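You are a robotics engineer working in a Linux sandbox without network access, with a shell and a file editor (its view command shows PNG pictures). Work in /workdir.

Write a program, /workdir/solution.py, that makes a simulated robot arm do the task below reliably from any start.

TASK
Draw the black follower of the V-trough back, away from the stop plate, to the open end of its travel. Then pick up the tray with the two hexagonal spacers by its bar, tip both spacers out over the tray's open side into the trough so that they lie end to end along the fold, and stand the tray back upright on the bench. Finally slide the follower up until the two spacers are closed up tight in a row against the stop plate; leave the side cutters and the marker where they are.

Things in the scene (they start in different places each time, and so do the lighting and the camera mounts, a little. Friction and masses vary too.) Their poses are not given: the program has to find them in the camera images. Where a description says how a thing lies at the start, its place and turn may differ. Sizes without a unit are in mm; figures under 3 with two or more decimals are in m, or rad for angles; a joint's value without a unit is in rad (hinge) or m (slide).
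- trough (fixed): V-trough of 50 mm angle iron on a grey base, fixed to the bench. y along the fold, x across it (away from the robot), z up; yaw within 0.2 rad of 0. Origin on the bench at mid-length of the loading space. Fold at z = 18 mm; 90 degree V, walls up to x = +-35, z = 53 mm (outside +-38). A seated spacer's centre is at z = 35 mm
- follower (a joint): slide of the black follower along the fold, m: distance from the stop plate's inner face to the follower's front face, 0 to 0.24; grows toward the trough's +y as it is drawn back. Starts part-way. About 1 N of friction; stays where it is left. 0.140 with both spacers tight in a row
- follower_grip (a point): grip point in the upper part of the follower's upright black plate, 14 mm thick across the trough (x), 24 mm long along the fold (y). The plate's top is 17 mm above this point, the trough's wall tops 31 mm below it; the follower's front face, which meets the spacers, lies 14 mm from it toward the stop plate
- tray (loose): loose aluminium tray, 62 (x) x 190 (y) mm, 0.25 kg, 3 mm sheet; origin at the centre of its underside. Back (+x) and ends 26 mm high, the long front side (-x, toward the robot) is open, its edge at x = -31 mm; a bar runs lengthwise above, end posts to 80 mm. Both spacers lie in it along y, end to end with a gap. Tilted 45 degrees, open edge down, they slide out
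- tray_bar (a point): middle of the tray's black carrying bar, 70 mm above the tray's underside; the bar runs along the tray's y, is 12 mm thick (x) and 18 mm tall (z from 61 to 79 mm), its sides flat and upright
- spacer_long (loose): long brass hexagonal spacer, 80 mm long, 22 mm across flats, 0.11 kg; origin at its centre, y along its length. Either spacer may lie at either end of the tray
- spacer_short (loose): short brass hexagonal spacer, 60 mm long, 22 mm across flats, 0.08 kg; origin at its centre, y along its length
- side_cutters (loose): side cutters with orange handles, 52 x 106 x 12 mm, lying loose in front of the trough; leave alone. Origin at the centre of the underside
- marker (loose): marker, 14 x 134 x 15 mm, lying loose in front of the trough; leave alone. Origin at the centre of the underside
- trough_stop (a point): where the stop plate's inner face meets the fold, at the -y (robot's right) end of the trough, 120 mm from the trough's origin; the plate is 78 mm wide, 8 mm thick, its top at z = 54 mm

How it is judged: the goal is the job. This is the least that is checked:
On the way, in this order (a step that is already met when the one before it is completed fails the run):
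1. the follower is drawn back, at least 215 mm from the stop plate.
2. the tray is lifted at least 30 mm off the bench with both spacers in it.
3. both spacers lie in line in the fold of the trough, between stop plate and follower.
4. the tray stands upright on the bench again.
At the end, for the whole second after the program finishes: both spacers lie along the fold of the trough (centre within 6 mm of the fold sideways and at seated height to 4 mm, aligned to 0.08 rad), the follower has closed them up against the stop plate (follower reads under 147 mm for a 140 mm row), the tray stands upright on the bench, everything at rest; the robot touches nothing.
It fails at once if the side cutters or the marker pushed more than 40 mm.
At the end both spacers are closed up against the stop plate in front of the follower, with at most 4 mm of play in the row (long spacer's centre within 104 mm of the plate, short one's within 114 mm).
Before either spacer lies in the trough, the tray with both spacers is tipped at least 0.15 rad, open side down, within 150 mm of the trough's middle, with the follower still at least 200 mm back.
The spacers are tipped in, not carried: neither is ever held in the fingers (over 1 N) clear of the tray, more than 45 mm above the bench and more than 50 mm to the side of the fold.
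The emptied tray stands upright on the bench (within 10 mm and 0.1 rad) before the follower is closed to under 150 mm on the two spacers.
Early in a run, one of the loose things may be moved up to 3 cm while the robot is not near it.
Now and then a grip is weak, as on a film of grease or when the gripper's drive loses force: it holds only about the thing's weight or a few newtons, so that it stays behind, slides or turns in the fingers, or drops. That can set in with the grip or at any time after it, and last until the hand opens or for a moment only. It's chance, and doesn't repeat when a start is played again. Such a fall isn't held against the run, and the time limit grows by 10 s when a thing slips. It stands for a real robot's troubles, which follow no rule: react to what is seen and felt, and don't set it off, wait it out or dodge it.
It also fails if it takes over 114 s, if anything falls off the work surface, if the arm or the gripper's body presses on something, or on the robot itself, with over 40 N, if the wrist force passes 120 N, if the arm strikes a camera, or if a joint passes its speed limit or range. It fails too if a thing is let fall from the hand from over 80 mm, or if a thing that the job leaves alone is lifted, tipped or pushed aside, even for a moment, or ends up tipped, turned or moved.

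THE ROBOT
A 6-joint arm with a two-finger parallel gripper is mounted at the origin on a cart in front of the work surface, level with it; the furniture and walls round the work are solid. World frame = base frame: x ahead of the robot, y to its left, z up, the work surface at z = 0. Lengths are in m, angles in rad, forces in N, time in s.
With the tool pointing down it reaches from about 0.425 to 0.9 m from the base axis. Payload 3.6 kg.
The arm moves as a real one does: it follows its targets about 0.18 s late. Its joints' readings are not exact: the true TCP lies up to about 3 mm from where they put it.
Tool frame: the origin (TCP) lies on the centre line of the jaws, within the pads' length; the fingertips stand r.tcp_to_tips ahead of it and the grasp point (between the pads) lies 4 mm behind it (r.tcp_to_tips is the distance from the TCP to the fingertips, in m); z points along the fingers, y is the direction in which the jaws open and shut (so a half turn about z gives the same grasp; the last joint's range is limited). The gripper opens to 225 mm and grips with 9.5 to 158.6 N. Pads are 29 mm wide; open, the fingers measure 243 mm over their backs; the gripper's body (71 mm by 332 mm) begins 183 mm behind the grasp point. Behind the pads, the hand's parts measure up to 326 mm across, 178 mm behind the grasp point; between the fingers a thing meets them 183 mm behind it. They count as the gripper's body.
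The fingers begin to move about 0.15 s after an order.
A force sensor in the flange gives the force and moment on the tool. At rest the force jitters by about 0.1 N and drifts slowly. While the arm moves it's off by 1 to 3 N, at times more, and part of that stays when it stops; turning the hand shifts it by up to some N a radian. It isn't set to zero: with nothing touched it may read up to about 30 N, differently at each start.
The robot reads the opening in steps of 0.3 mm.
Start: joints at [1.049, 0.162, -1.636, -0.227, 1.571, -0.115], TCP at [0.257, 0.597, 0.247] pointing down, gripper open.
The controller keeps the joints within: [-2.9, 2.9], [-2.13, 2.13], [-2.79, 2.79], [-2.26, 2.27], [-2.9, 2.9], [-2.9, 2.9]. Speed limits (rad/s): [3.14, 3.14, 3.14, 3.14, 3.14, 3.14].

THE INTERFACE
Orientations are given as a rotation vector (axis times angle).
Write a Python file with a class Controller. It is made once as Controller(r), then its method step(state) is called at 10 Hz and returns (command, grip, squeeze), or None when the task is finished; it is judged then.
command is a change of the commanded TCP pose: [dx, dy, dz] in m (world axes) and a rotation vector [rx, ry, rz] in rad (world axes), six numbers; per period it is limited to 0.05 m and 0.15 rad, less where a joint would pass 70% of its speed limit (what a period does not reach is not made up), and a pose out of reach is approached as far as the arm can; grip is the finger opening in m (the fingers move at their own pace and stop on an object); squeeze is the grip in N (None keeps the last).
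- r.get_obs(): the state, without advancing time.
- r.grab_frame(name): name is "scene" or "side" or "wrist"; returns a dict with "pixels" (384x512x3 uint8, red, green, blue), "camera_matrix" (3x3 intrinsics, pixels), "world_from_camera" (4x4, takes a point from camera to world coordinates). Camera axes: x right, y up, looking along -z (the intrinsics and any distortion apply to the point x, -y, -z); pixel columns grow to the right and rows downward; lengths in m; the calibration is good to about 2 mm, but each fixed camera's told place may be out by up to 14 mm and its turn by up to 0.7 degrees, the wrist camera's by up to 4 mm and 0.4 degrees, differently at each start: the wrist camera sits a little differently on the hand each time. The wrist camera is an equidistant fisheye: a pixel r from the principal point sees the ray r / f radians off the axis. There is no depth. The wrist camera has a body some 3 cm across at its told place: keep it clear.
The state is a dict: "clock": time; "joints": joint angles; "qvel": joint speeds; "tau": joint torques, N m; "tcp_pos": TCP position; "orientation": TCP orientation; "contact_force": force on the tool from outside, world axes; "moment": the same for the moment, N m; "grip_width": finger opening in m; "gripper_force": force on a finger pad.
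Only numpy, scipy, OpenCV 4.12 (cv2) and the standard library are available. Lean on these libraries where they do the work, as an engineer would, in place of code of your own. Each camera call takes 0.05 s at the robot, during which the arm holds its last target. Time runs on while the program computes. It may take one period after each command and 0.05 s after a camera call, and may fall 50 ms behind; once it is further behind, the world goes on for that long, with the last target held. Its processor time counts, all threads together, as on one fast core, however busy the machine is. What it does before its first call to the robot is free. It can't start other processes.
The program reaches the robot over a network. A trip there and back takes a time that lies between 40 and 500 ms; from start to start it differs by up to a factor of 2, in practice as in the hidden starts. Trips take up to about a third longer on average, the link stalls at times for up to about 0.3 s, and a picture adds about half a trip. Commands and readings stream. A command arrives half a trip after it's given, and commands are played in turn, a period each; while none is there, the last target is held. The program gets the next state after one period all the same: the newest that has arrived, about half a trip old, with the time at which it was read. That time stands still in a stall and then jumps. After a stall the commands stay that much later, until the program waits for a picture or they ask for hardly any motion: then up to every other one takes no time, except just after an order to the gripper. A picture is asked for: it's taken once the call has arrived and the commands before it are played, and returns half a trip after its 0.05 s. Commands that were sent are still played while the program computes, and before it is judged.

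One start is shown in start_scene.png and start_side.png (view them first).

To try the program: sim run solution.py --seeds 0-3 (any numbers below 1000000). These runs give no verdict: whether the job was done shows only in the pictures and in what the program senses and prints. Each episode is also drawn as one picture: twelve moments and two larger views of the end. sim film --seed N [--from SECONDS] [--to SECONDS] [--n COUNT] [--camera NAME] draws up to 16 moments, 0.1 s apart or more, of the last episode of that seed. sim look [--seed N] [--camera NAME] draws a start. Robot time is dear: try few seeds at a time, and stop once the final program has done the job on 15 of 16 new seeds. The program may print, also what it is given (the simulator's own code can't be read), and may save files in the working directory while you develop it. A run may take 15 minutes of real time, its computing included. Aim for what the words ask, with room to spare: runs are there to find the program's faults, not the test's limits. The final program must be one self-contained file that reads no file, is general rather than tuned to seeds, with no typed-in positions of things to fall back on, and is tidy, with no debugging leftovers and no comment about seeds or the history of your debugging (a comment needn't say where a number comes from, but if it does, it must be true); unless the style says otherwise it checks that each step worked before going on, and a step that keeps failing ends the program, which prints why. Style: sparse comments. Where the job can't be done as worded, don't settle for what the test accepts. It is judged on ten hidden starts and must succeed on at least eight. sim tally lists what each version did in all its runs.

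View /workdir/start_scene.png

View /workdir/start_side.png

```bash
cd /workdir; ls -la; sim --help; sim run --help; sim look --help; sim film --help; nproc; python3 -V; python3 -c "import scipy,numpy;print(scipy.__version__,numpy.__version__)"; pip list 2>/dev/null
```

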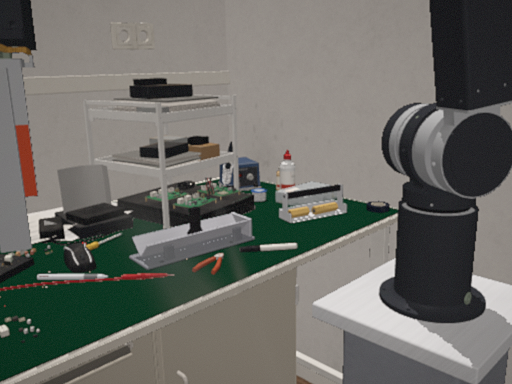

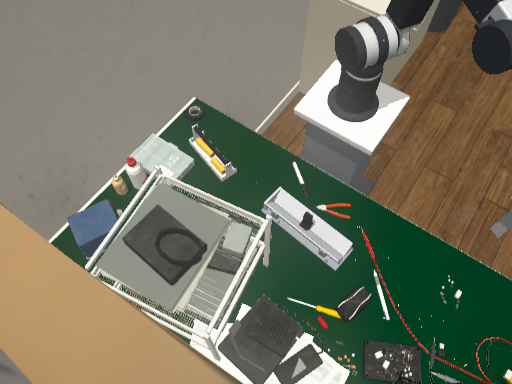

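```text
total 564
drwxr-xr-x  3 agent agent   4096 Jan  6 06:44 .
drwxr-xr-x 23 root  root    4096 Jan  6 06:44 ..
drwxr-xr-x  2 agent agent   4096 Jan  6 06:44 pics
-rw-r--r--  1 agent agent 292003 Jan  1  1970 start_scene.png
-rw-r--r--  1 agent agent 269502 Jan  1  1970 start_side.png
usage: sim [-h] {run,look,film,tally} ...

positional arguments:
  {run,look,film,tally}

options:
  -h, --help            show this help message and exit
usage: sim run [-h] [--seeds SEEDS] [--film] program

positional arguments:
  program

options:
  -h, --help     show this help message and exit
  --seeds SEEDS
  --film
usage: sim look [-h] [--seed SEED] [--camera CAMERA]

options:
  -h, --help       show this help message and exit
  --seed SEED
  --camera CAMERA
usage: sim film [-h] [--seed SEED] [--from START] [--to STOP] [--n N]
                [--camera CAMERA]

options:
  -h, --help       show this help message and exit
  --seed SEED
  --from START
  --to STOP
  --n N
  --camera CAMERA
4
Python 3.13.15
1.16.1 2.3.5
```

```bash
cd /workdir; ls pics; for s in 0 1 2; do sim look --seed $s; done; sim look --seed 0 --camera wrist; ls pics
```

```text
picture: /workdir/pics/look_1.png
picture: /workdir/pics/look_2.png
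picture: /workdir/pics/look_3.png
picture: /workdir/pics/look_4.png
look_1.png
look_2.png
look_3.png
look_4.png
```

View /workdir/pics/look_1.png

View /workdir/pics/look_2.png

View /workdir/pics/look_3.png

View /workdir/pics/look_4.png

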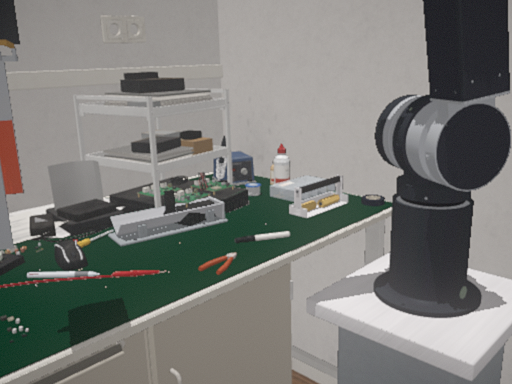

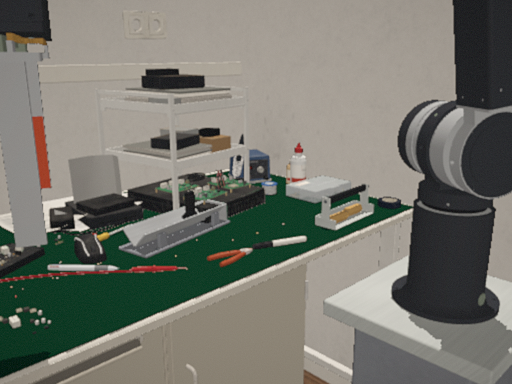

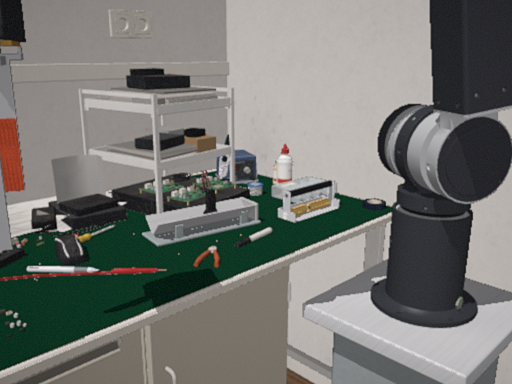

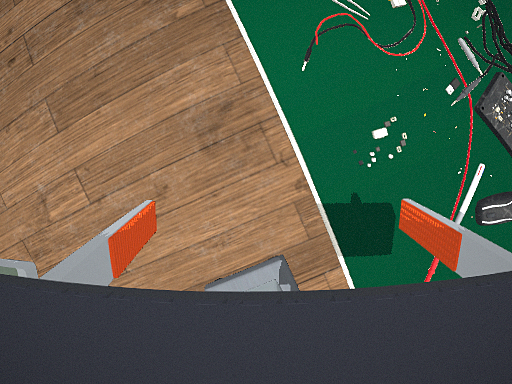

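```bash
cd /workdir; mkdir -p d; cat > probe0.py <<'E'
import numpy as np, pickle, time
class Controller:
    def __init__(s,r):
        s.r=r; s.n=0
    def step(s,st):
        np.set_printoptions(precision=4,suppress=True)
        F={n:s.r.grab_frame(n) for n in ("scene","side","wrist")}
        print(st, s.r.tcp_to_tips, [a for a in dir(s.r) if not a.startswith('__')])
        for n in F: print(n,F[n]["camera_matrix"],F[n]["world_from_camera"],F[n].keys())
        print(s.r.get_obs()["clock"])
        pickle.dump((st,F),open("d/p0_%d.pkl"%(time.time()*1000%1e8),"wb"))
        return None
E
sim run probe0.py --seeds 0-3; ls d pics
```

```text
seed 0: ran (3.03 s)
  peaks (forces smoothed over 0.04 s; joint_speed as a share of its limit): {'wrist_N': 0.3, 'joint_speed': 0.0}
  printed:
    {'clock': 0.0, 'joints': array([ 1.0487,  0.1618, -1.6363, -0.2264,  1.5708, -0.1154]), 'qvel': array([ 0.0008, -0.0007, -0.0018, -0.001 , -0.0012,  0.    ]), 'tau': array([  0.0055, -59.6352,  40.7921, -11.0739,   0.0035,   0.0025]), 'tcp_pos': array([0.2571, 0.5967, 0.2461]), 'orientation': array([ 2.624 ,  1.7267, -0.0012]), 'contact_force': array([  6.8455,  13.2329, -22.17  ]), 'moment': array([ 0.3123, -0.3983, -0.1398]), 'gripper_force': 0.0, 'grip_width': 0.224924} 0.008 ['Unreachable', 'get_obs', 'grab_frame', 'tcp_to_tips']
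    scene [[501.74     0.     257.8366]
     [  0.     501.74   195.984 ]
     [  0.       0.       1.    ]] [[-0.7226  0.1738 -0.6691 -0.3678]
     [-0.6908 -0.2194  0.689   0.7893]
     [-0.0271  0.96    0.2786  0.4254]
     [ 0.      0.      0.      1.    ]] dict_keys(['pixels', 'camera_matrix', 'world_from_camera'])
    side [[438.8137   0.     257.4885]
     [  0.     438.8137 183.9302]
     [  0.       0.       1.    ]] [[-0.5853 -0.6942  0.4189  1.0512]
     [ 0.8108 -0.5017  0.3014  0.315 ]
     [ 0.001   0.5161  0.8565  1.2045]
     [ 0.      0.      0.      1.    ]] dict_keys(['pixels', 'camera_matrix', 'world_from_camera'])
    wrist [[344.5081   0.     254.0853]
     [  0.     344.5081 187.9414]
     [  0.       0.       1.    ]] [[ 0.9187  0.3869  0.0799  0.2681]
     [-0.395   0.9004  0.1825  0.6802]
     [-0.0013 -0.1992  0.98    0.5318]
     [ 0.      0.      0.      1.    ]] dict_keys(['pixels', 'camera_matrix', 'world_from_camera'])
    1.5333
seed 1: ran (2.88 s)
  peaks (forces smoothed over 0.04 s; joint_speed as a share of its limit): {'wrist_N': 0.3, 'joint_speed': 0.0}
  printed:
    {'clock': 0.0, 'joints': array([ 1.0487,  0.1619, -1.6363, -0.2264,  1.5708, -0.1153]), 'qvel': array([-0.0004,  0.0001, -0.0015, -0.0004,  0.002 ,  0.0015]), 'tau': array([  0.0068, -59.6434,  40.7952, -11.073 ,   0.0104,   0.0058]), 'tcp_pos': array([0.257 , 0.5967, 0.246 ]), 'orientation': array([ 2.624 ,  1.7267, -0.0013]), 'contact_force': array([  1.9915, -12.5613,  -5.7154]), 'moment': array([-0.1217,  0.0616, -0.156 ]), 'gripper_force': 0.0, 'grip_width': 0.224924} 0.008 ['Unreachable', 'get_obs', 'grab_frame', 'tcp_to_tips']
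    scene [[501.74     0.     257.8366]
     [  0.     501.74   195.984 ]
     [  0.       0.       1.    ]] [[-0.6985  0.193  -0.6891 -0.3482]
     [-0.7155 -0.1995  0.6695  0.81  ]
     [-0.0083  0.9607  0.2775  0.4204]
     [ 0.      0.      0.      1.    ]] dict_keys(['pixels', 'camera_matrix', 'world_from_camera'])
    side [[438.8137   0.     257.4885]
     [  0.     438.8137 183.9302]
     [  0.       0.       1.    ]] [[-0.5817 -0.6981  0.4174  1.069 ]
     [ 0.8134 -0.4964  0.3033  0.3192]
     [-0.0045  0.5159  0.8566  1.2287]
     [ 0.      0.      0.      1.    ]] dict_keys(['pixels', 'camera_matrix', 'world_from_camera'])
    wrist [[344.5081   0.     254.0853]
     [  0.     344.5081 187.9414]
     [  0.       0.       1.    ]] [[ 0.9187  0.3869  0.0799  0.2681]
     [-0.395   0.9004  0.1825  0.6802]
     [-0.0013 -0.1992  0.98    0.5318]
     [ 0.      0.      0.      1.    ]] dict_keys(['pixels', 'camera_matrix', 'world_from_camera'])
    1.4083
seed 2: ran (2.93 s, 0.05 s of it while the program computed)
  peaks (forces smoothed over 0.04 s; joint_speed as a share of its limit): {'wrist_N': 0.3, 'joint_speed': 0.0}
  printed:
    {'clock': 0.0, 'joints': array([ 1.0487,  0.1619, -1.6363, -0.2264,  1.5708, -0.1153]), 'qvel': array([-0.0006, -0.001 ,  0.001 ,  0.0003,  0.0012, -0.0012]), 'tau': array([  0.0055, -59.6489,  40.7919, -11.074 ,   0.0041,  -0.0045]), 'tcp_pos': array([0.257 , 0.5967, 0.246 ]), 'orientation': array([ 2.624 ,  1.7267, -0.0013]), 'contact_force': array([ -0.5111,  -4.8311, -19.0113]), 'moment': array([ 0.1831,  0.2511, -0.0666]), 'gripper_force': 0.0, 'grip_width': 0.224924} 0.008 ['Unreachable', 'get_obs', 'grab_frame', 'tcp_to_tips']
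    scene [[501.74     0.     257.8366]
     [  0.     501.74   195.984 ]
     [  0.       0.       1.    ]] [[-0.706   0.1999 -0.6794 -0.375 ]
     [-0.7082 -0.2024  0.6764  0.7955]
     [-0.0023  0.9587  0.2845  0.426 ]
     [ 0.      0.      0.      1.    ]] dict_keys(['pixels', 'camera_matrix', 'world_from_camera'])
    side [[438.8137   0.     257.4885]
     [  0.     438.8137 183.9302]
     [  0.       0.       1.    ]] [[-0.5547 -0.7259  0.4067  1.0763]
     [ 0.832  -0.4788  0.2802  0.3191]
     [-0.0087  0.4938  0.8695  1.2252]
     [ 0.      0.      0.      1.    ]] dict_keys(['pixels', 'camera_matrix', 'world_from_camera'])
    wrist [[344.5081   0.     254.0853]
     [  0.     344.5081 187.9414]
     [  0.       0.       1.    ]] [[ 0.9187  0.3869  0.0799  0.2681]
     [-0.395   0.9004  0.1825  0.6802]
     [-0.0013 -0.1992  0.98    0.5318]
     [ 0.      0.      0.      1.    ]] dict_keys(['pixels', 'camera_matrix', 'world_from_camera'])
    1.4167
seed 3: ran (2.41 s)
  peaks (forces smoothed over 0.04 s; joint_speed as a share of its limit): {'wrist_N': 0.3, 'joint_speed': 0.0}
  printed:
    {'clock': 0.0, 'joints': array([ 1.0487,  0.1619, -1.6363, -0.2264,  1.5708, -0.1153]), 'qvel': array([-0.0008,  0.0006,  0.0001,  0.0006, -0.0001, -0.0008]), 'tau': array([  0.0003, -59.6582,  40.7905, -11.067 ,   0.007 ,  -0.0009]), 'tcp_pos': array([0.257 , 0.5967, 0.246 ]), 'orientation': array([ 2.624 ,  1.7267, -0.0014]), 'contact_force': array([ 6.2296, -0.0484,  0.5361]), 'moment': array([-0.0085, -0.0803, -0.0333]), 'gripper_force': 0.0, 'grip_width': 0.224924} 0.008 ['Unreachable', 'get_obs', 'grab_frame', 'tcp_to_tips']
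    scene [[501.74     0.     257.8366]
     [  0.     501.74   195.984 ]
     [  0.       0.       1.    ]] [[-0.6954  0.2082 -0.6878 -0.3629]
     [-0.7183 -0.1702  0.6746  0.8089]
     [ 0.0233  0.9632  0.2679  0.4309]
     [ 0.      0.      0.      1.    ]] dict_keys(['pixels', 'camera_matrix', 'world_from_camera'])
    side [[438.8137   0.     257.4885]
     [  0.     438.8137 183.9302]
     [  0.       0.       1.    ]] [[-0.5882 -0.7037  0.3985  1.0507]
     [ 0.8087 -0.5136  0.2868  0.3202]
     [ 0.0029  0.491   0.8712  1.2233]
     [ 0.      0.      0.      1.    ]] dict_keys(['pixels', 'camera_matrix', 'world_from_camera'])
    wrist [[344.5081   0.     254.0853]
     [  0.     344.5081 187.9414]
     [  0.       0.       1.    ]] [[ 0.9187  0.3869  0.0799  0.2681]
     [-0.395   0.9004  0.1825  0.6802]
     [-0.0013 -0.1992  0.98    0.5318]
     [ 0.      0.      0.      1.    ]] dict_keys(['pixels', 'camera_matrix', 'world_from_camera'])
    1.0083
4 run
d:
p0_17962122.pkl
p0_17962895.pkl
p0_17963069.pkl
p0_17964554.pkl

pics:
look_1.png
look_2.png
look_3.png
look_4.png
```

```bash
cd /workdir; cat > ortho.py <<'E'
import numpy as np, cv2, pickle, glob
from scipy.spatial.transform import Rotation as R
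def proj(F,P,fish=False):
    T=F["world_from_camera"];K=F["camera_matrix"]
    c=(P-T[:3,3])@T[:3,:3]*[1,-1,-1]
    if fish:
        r=np.hypot(c[...,0],c[...,1]);s=np.arctan2(r,c[...,2])/np.maximum(r,1e-9)
    else: s=1/c[...,2]
    return np.stack([K[0,0]*c[...,0]*s+K[0,2],K[1,1]*c[...,1]*s+K[1,2]],-1)
def ortho(F,z,x0,x1,y0,y1,res,fish=False,grid=0.1):
    xs=np.arange(x1,x0,-res);ys=np.arange(y1,y0,-res)
    X,Y=np.meshgrid(xs,ys,indexing='ij')
    uv=proj(F,np.stack([X,Y,X*0+z],-1),fish).astype(np.float32)
    im=cv2.remap(F["pixels"],uv[...,0],uv[...,1],cv2.INTER_CUBIC)[...,::-1].copy()
    if grid:
      for x in np.arange(np.ceil(x0/grid)*grid,x1,grid):
        r=int((x1-x)/res);cv2.line(im,(0,r),(im.shape[1],r),(0,255,255),1);cv2.putText(im,"%.2f"%x,(0,r),0,.4,(0,255,255))
      for y in np.arange(np.ceil(y0/grid)*grid,y1,grid):
        c=int((y1-y)/res);cv2.line(im,(c,0),(c,im.shape[0]),(0,255,255),1);cv2.putText(im,"%.2f"%y,(c,12),0,.4,(0,255,255))
    return im
if __name__=="__main__":
    o=[]
    for f in sorted(glob.glob("d/p0*")):
        st,F=pickle.load(open(f,'rb'))
        o.append(ortho(F['side'],0.01,0.3,0.9,-0.6,0.3,0.001))
    cv2.imwrite("o.png",np.vstack([np.hstack(o[:2]),np.hstack(o[2:])]))
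    Rt=R.from_rotvec(st['orientation']).as_matrix();T=F['wrist']['world_from_camera']
    print(Rt,Rt.T@T[:3,:3],Rt.T@(T[:3,3]-st['tcp_pos']))
    cv2.imwrite("o2.png",np.vstack([cv2.resize(F['scene']['pixels'][60:300,60:420,::-1],None,fx=3,fy=3,interpolation=cv2.INTER_CUBIC),cv2.resize(F['side']['pixels'][90:330,60:420,::-1],None,fx=3,fy=3,interpolation=cv2.INTER_CUBIC)]))
E
python3 ortho.py
```

View /workdir/o.png

View /workdir/o2.png

```text
[[ 3.95655445e-01  9.18398882e-01 -5.11354895e-04]
 [ 9.18398549e-01 -3.95655746e-01 -7.97630764e-04]
 [-9.34863704e-04 -1.54040639e-04 -9.99999551e-01]] [[ 6.95119261e-04  9.80142752e-01  1.98291961e-01]
 [ 9.99999092e-01 -9.10299896e-04  9.94015166e-04]
 [ 1.15478191e-03  1.98291089e-01 -9.80142495e-01]] [ 0.08080331 -0.02288641 -0.2858486 ]
```

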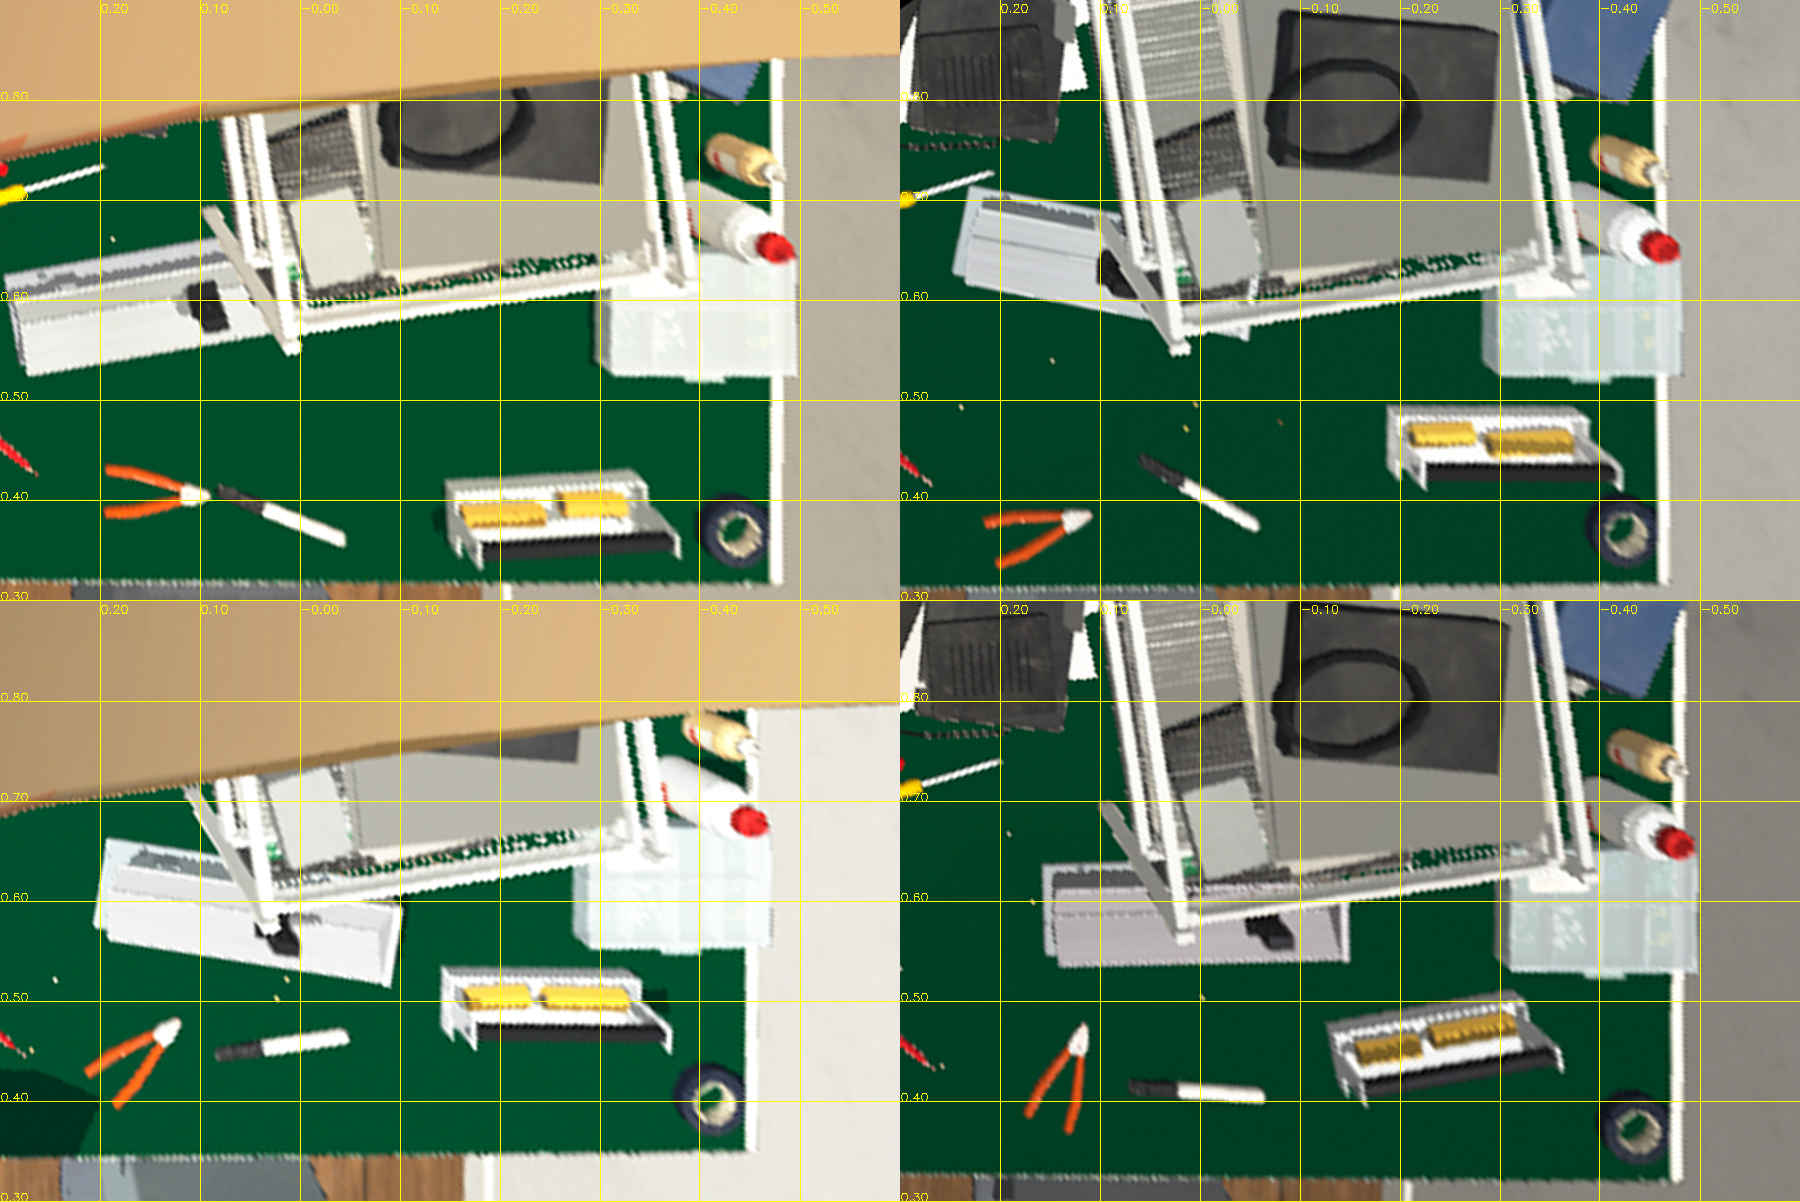

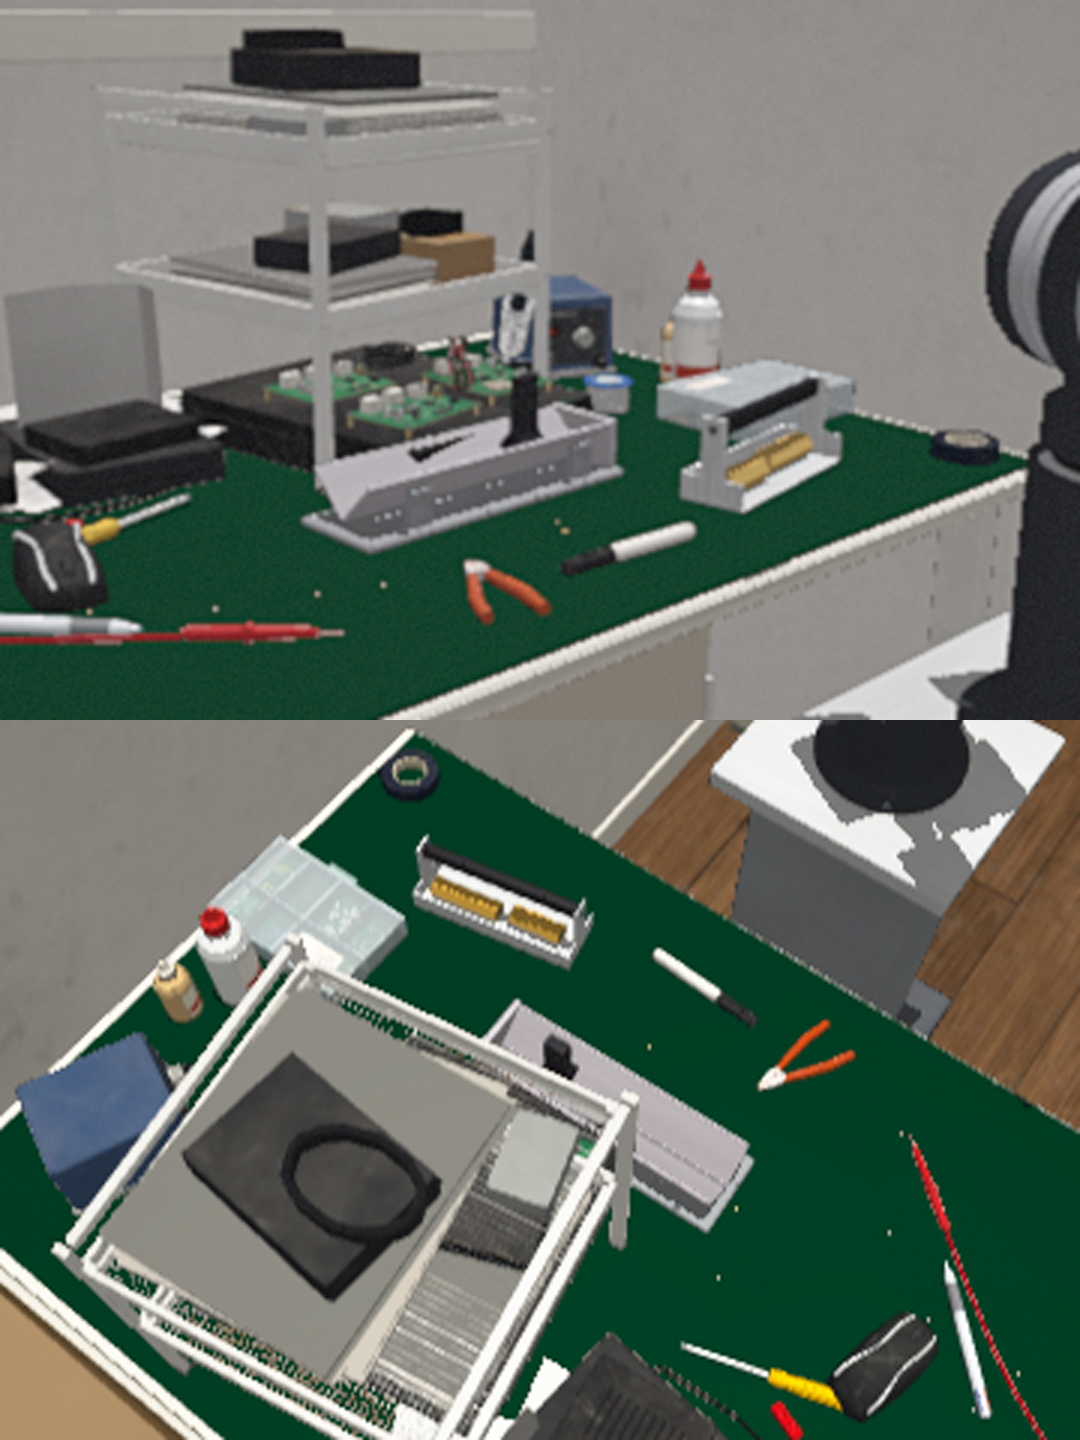

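```bash
cd /workdir; cat > probe1.py <<'E'
import numpy as np, pickle, time
from scipy.spatial.transform import Rotation as R
def ori(yaw,tilt=0,roll=0):
    return R.from_euler('x',roll)*R.from_euler('y',-tilt)*R.from_euler('z',yaw)*R.from_euler('x',np.pi)
class Controller:
    def __init__(s,r):
        s.r=r; s.g=s.run(); s.log=[]; s.fr=[]; s.w=0.225
    def step(s,st):
        s.st=st
        c=next(s.g,None)
        if c is None:
            pickle.dump((s.log,s.fr),open("d/p1_%d.pkl"%(time.time()*1000%1e8),"wb")); return None
        s.log.append((st,s.p.copy(),s.R.as_rotvec()))
        return c,s.w,20
    def move(s,p,Rr,v=0.25,w=0.7):
        p=np.array(p);p0,R0=s.p,s.R;rv=(Rr*R0.inv()).as_rotvec()
        n=int(np.ceil(15*max(np.linalg.norm(p-p0)/v,np.linalg.norm(rv)/w,0.2)))
        for i in range(1,n+1):
            u=i/n;u=u*u*(3-2*u)
            q=p0+u*(p-p0);Q=R.from_rotvec(rv*u)*R0
            c=np.r_[q-s.p,(Q*s.R.inv()).as_rotvec()];s.p,s.R=q,Q
            yield c
    def wait(s,n):
        for i in range(n): yield np.zeros(6)
    def shot(s,names=("wrist",)):
        yield from s.wait(5)
        F={n:s.r.grab_frame(n) for n in names}
        s.fr.append((s.r.get_obs(),F))
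    def run(s):
        s.p=s.st['tcp_pos'].copy();s.R=R.from_rotvec(s.st['orientation'])
        yield from s.shot(("wrist","scene","side"))
        yield from s.move([0.5,0.25,0.25],ori(0));yield from s.shot()
        yield from s.move([0.5,-0.08,0.25],ori(0));yield from s.shot()
        yield from s.move([0.54,0.08,0.17],ori(0,0.3));yield from s.shot()
        yield from s.move([0.54,-0.08,0.25],ori(0,0.3,0.2));yield from s.shot()
        yield from s.move([0.45,-0.25,0.2],ori(0));yield from s.shot()
        s.w=0.08
        yield from s.move([0.45,-0.25,0.14],ori(np.pi/2));yield from s.shot()
        s.w=0.012
        yield from s.move([0.55,0.05,0.25],ori(np.pi/2));yield from s.shot()
        yield from s.move([0.56,0.05,0.22],ori(np.pi/2,0.45));yield from s.shot(("wrist","scene","side"))
E
sim run probe1.py --seeds 1; ls d pics
```

```text
seed 1: ran (27.35 s, 0.09 s of it while the program computed)
  peaks (forces smoothed over 0.04 s; joint_speed as a share of its limit): {'wrist_N': 3.96, 'joint_speed': 0.46}
seed 1 drawn, picture: /workdir/pics/film_5_1.png
1 run
d:
p0_17962122.pkl
p0_17962895.pkl
p0_17963069.pkl
p0_17964554.pkl
p1_18098708.pkl

pics:
film_5_1.png
look_1.png
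look_2.png
look_3.png
look_4.png
```

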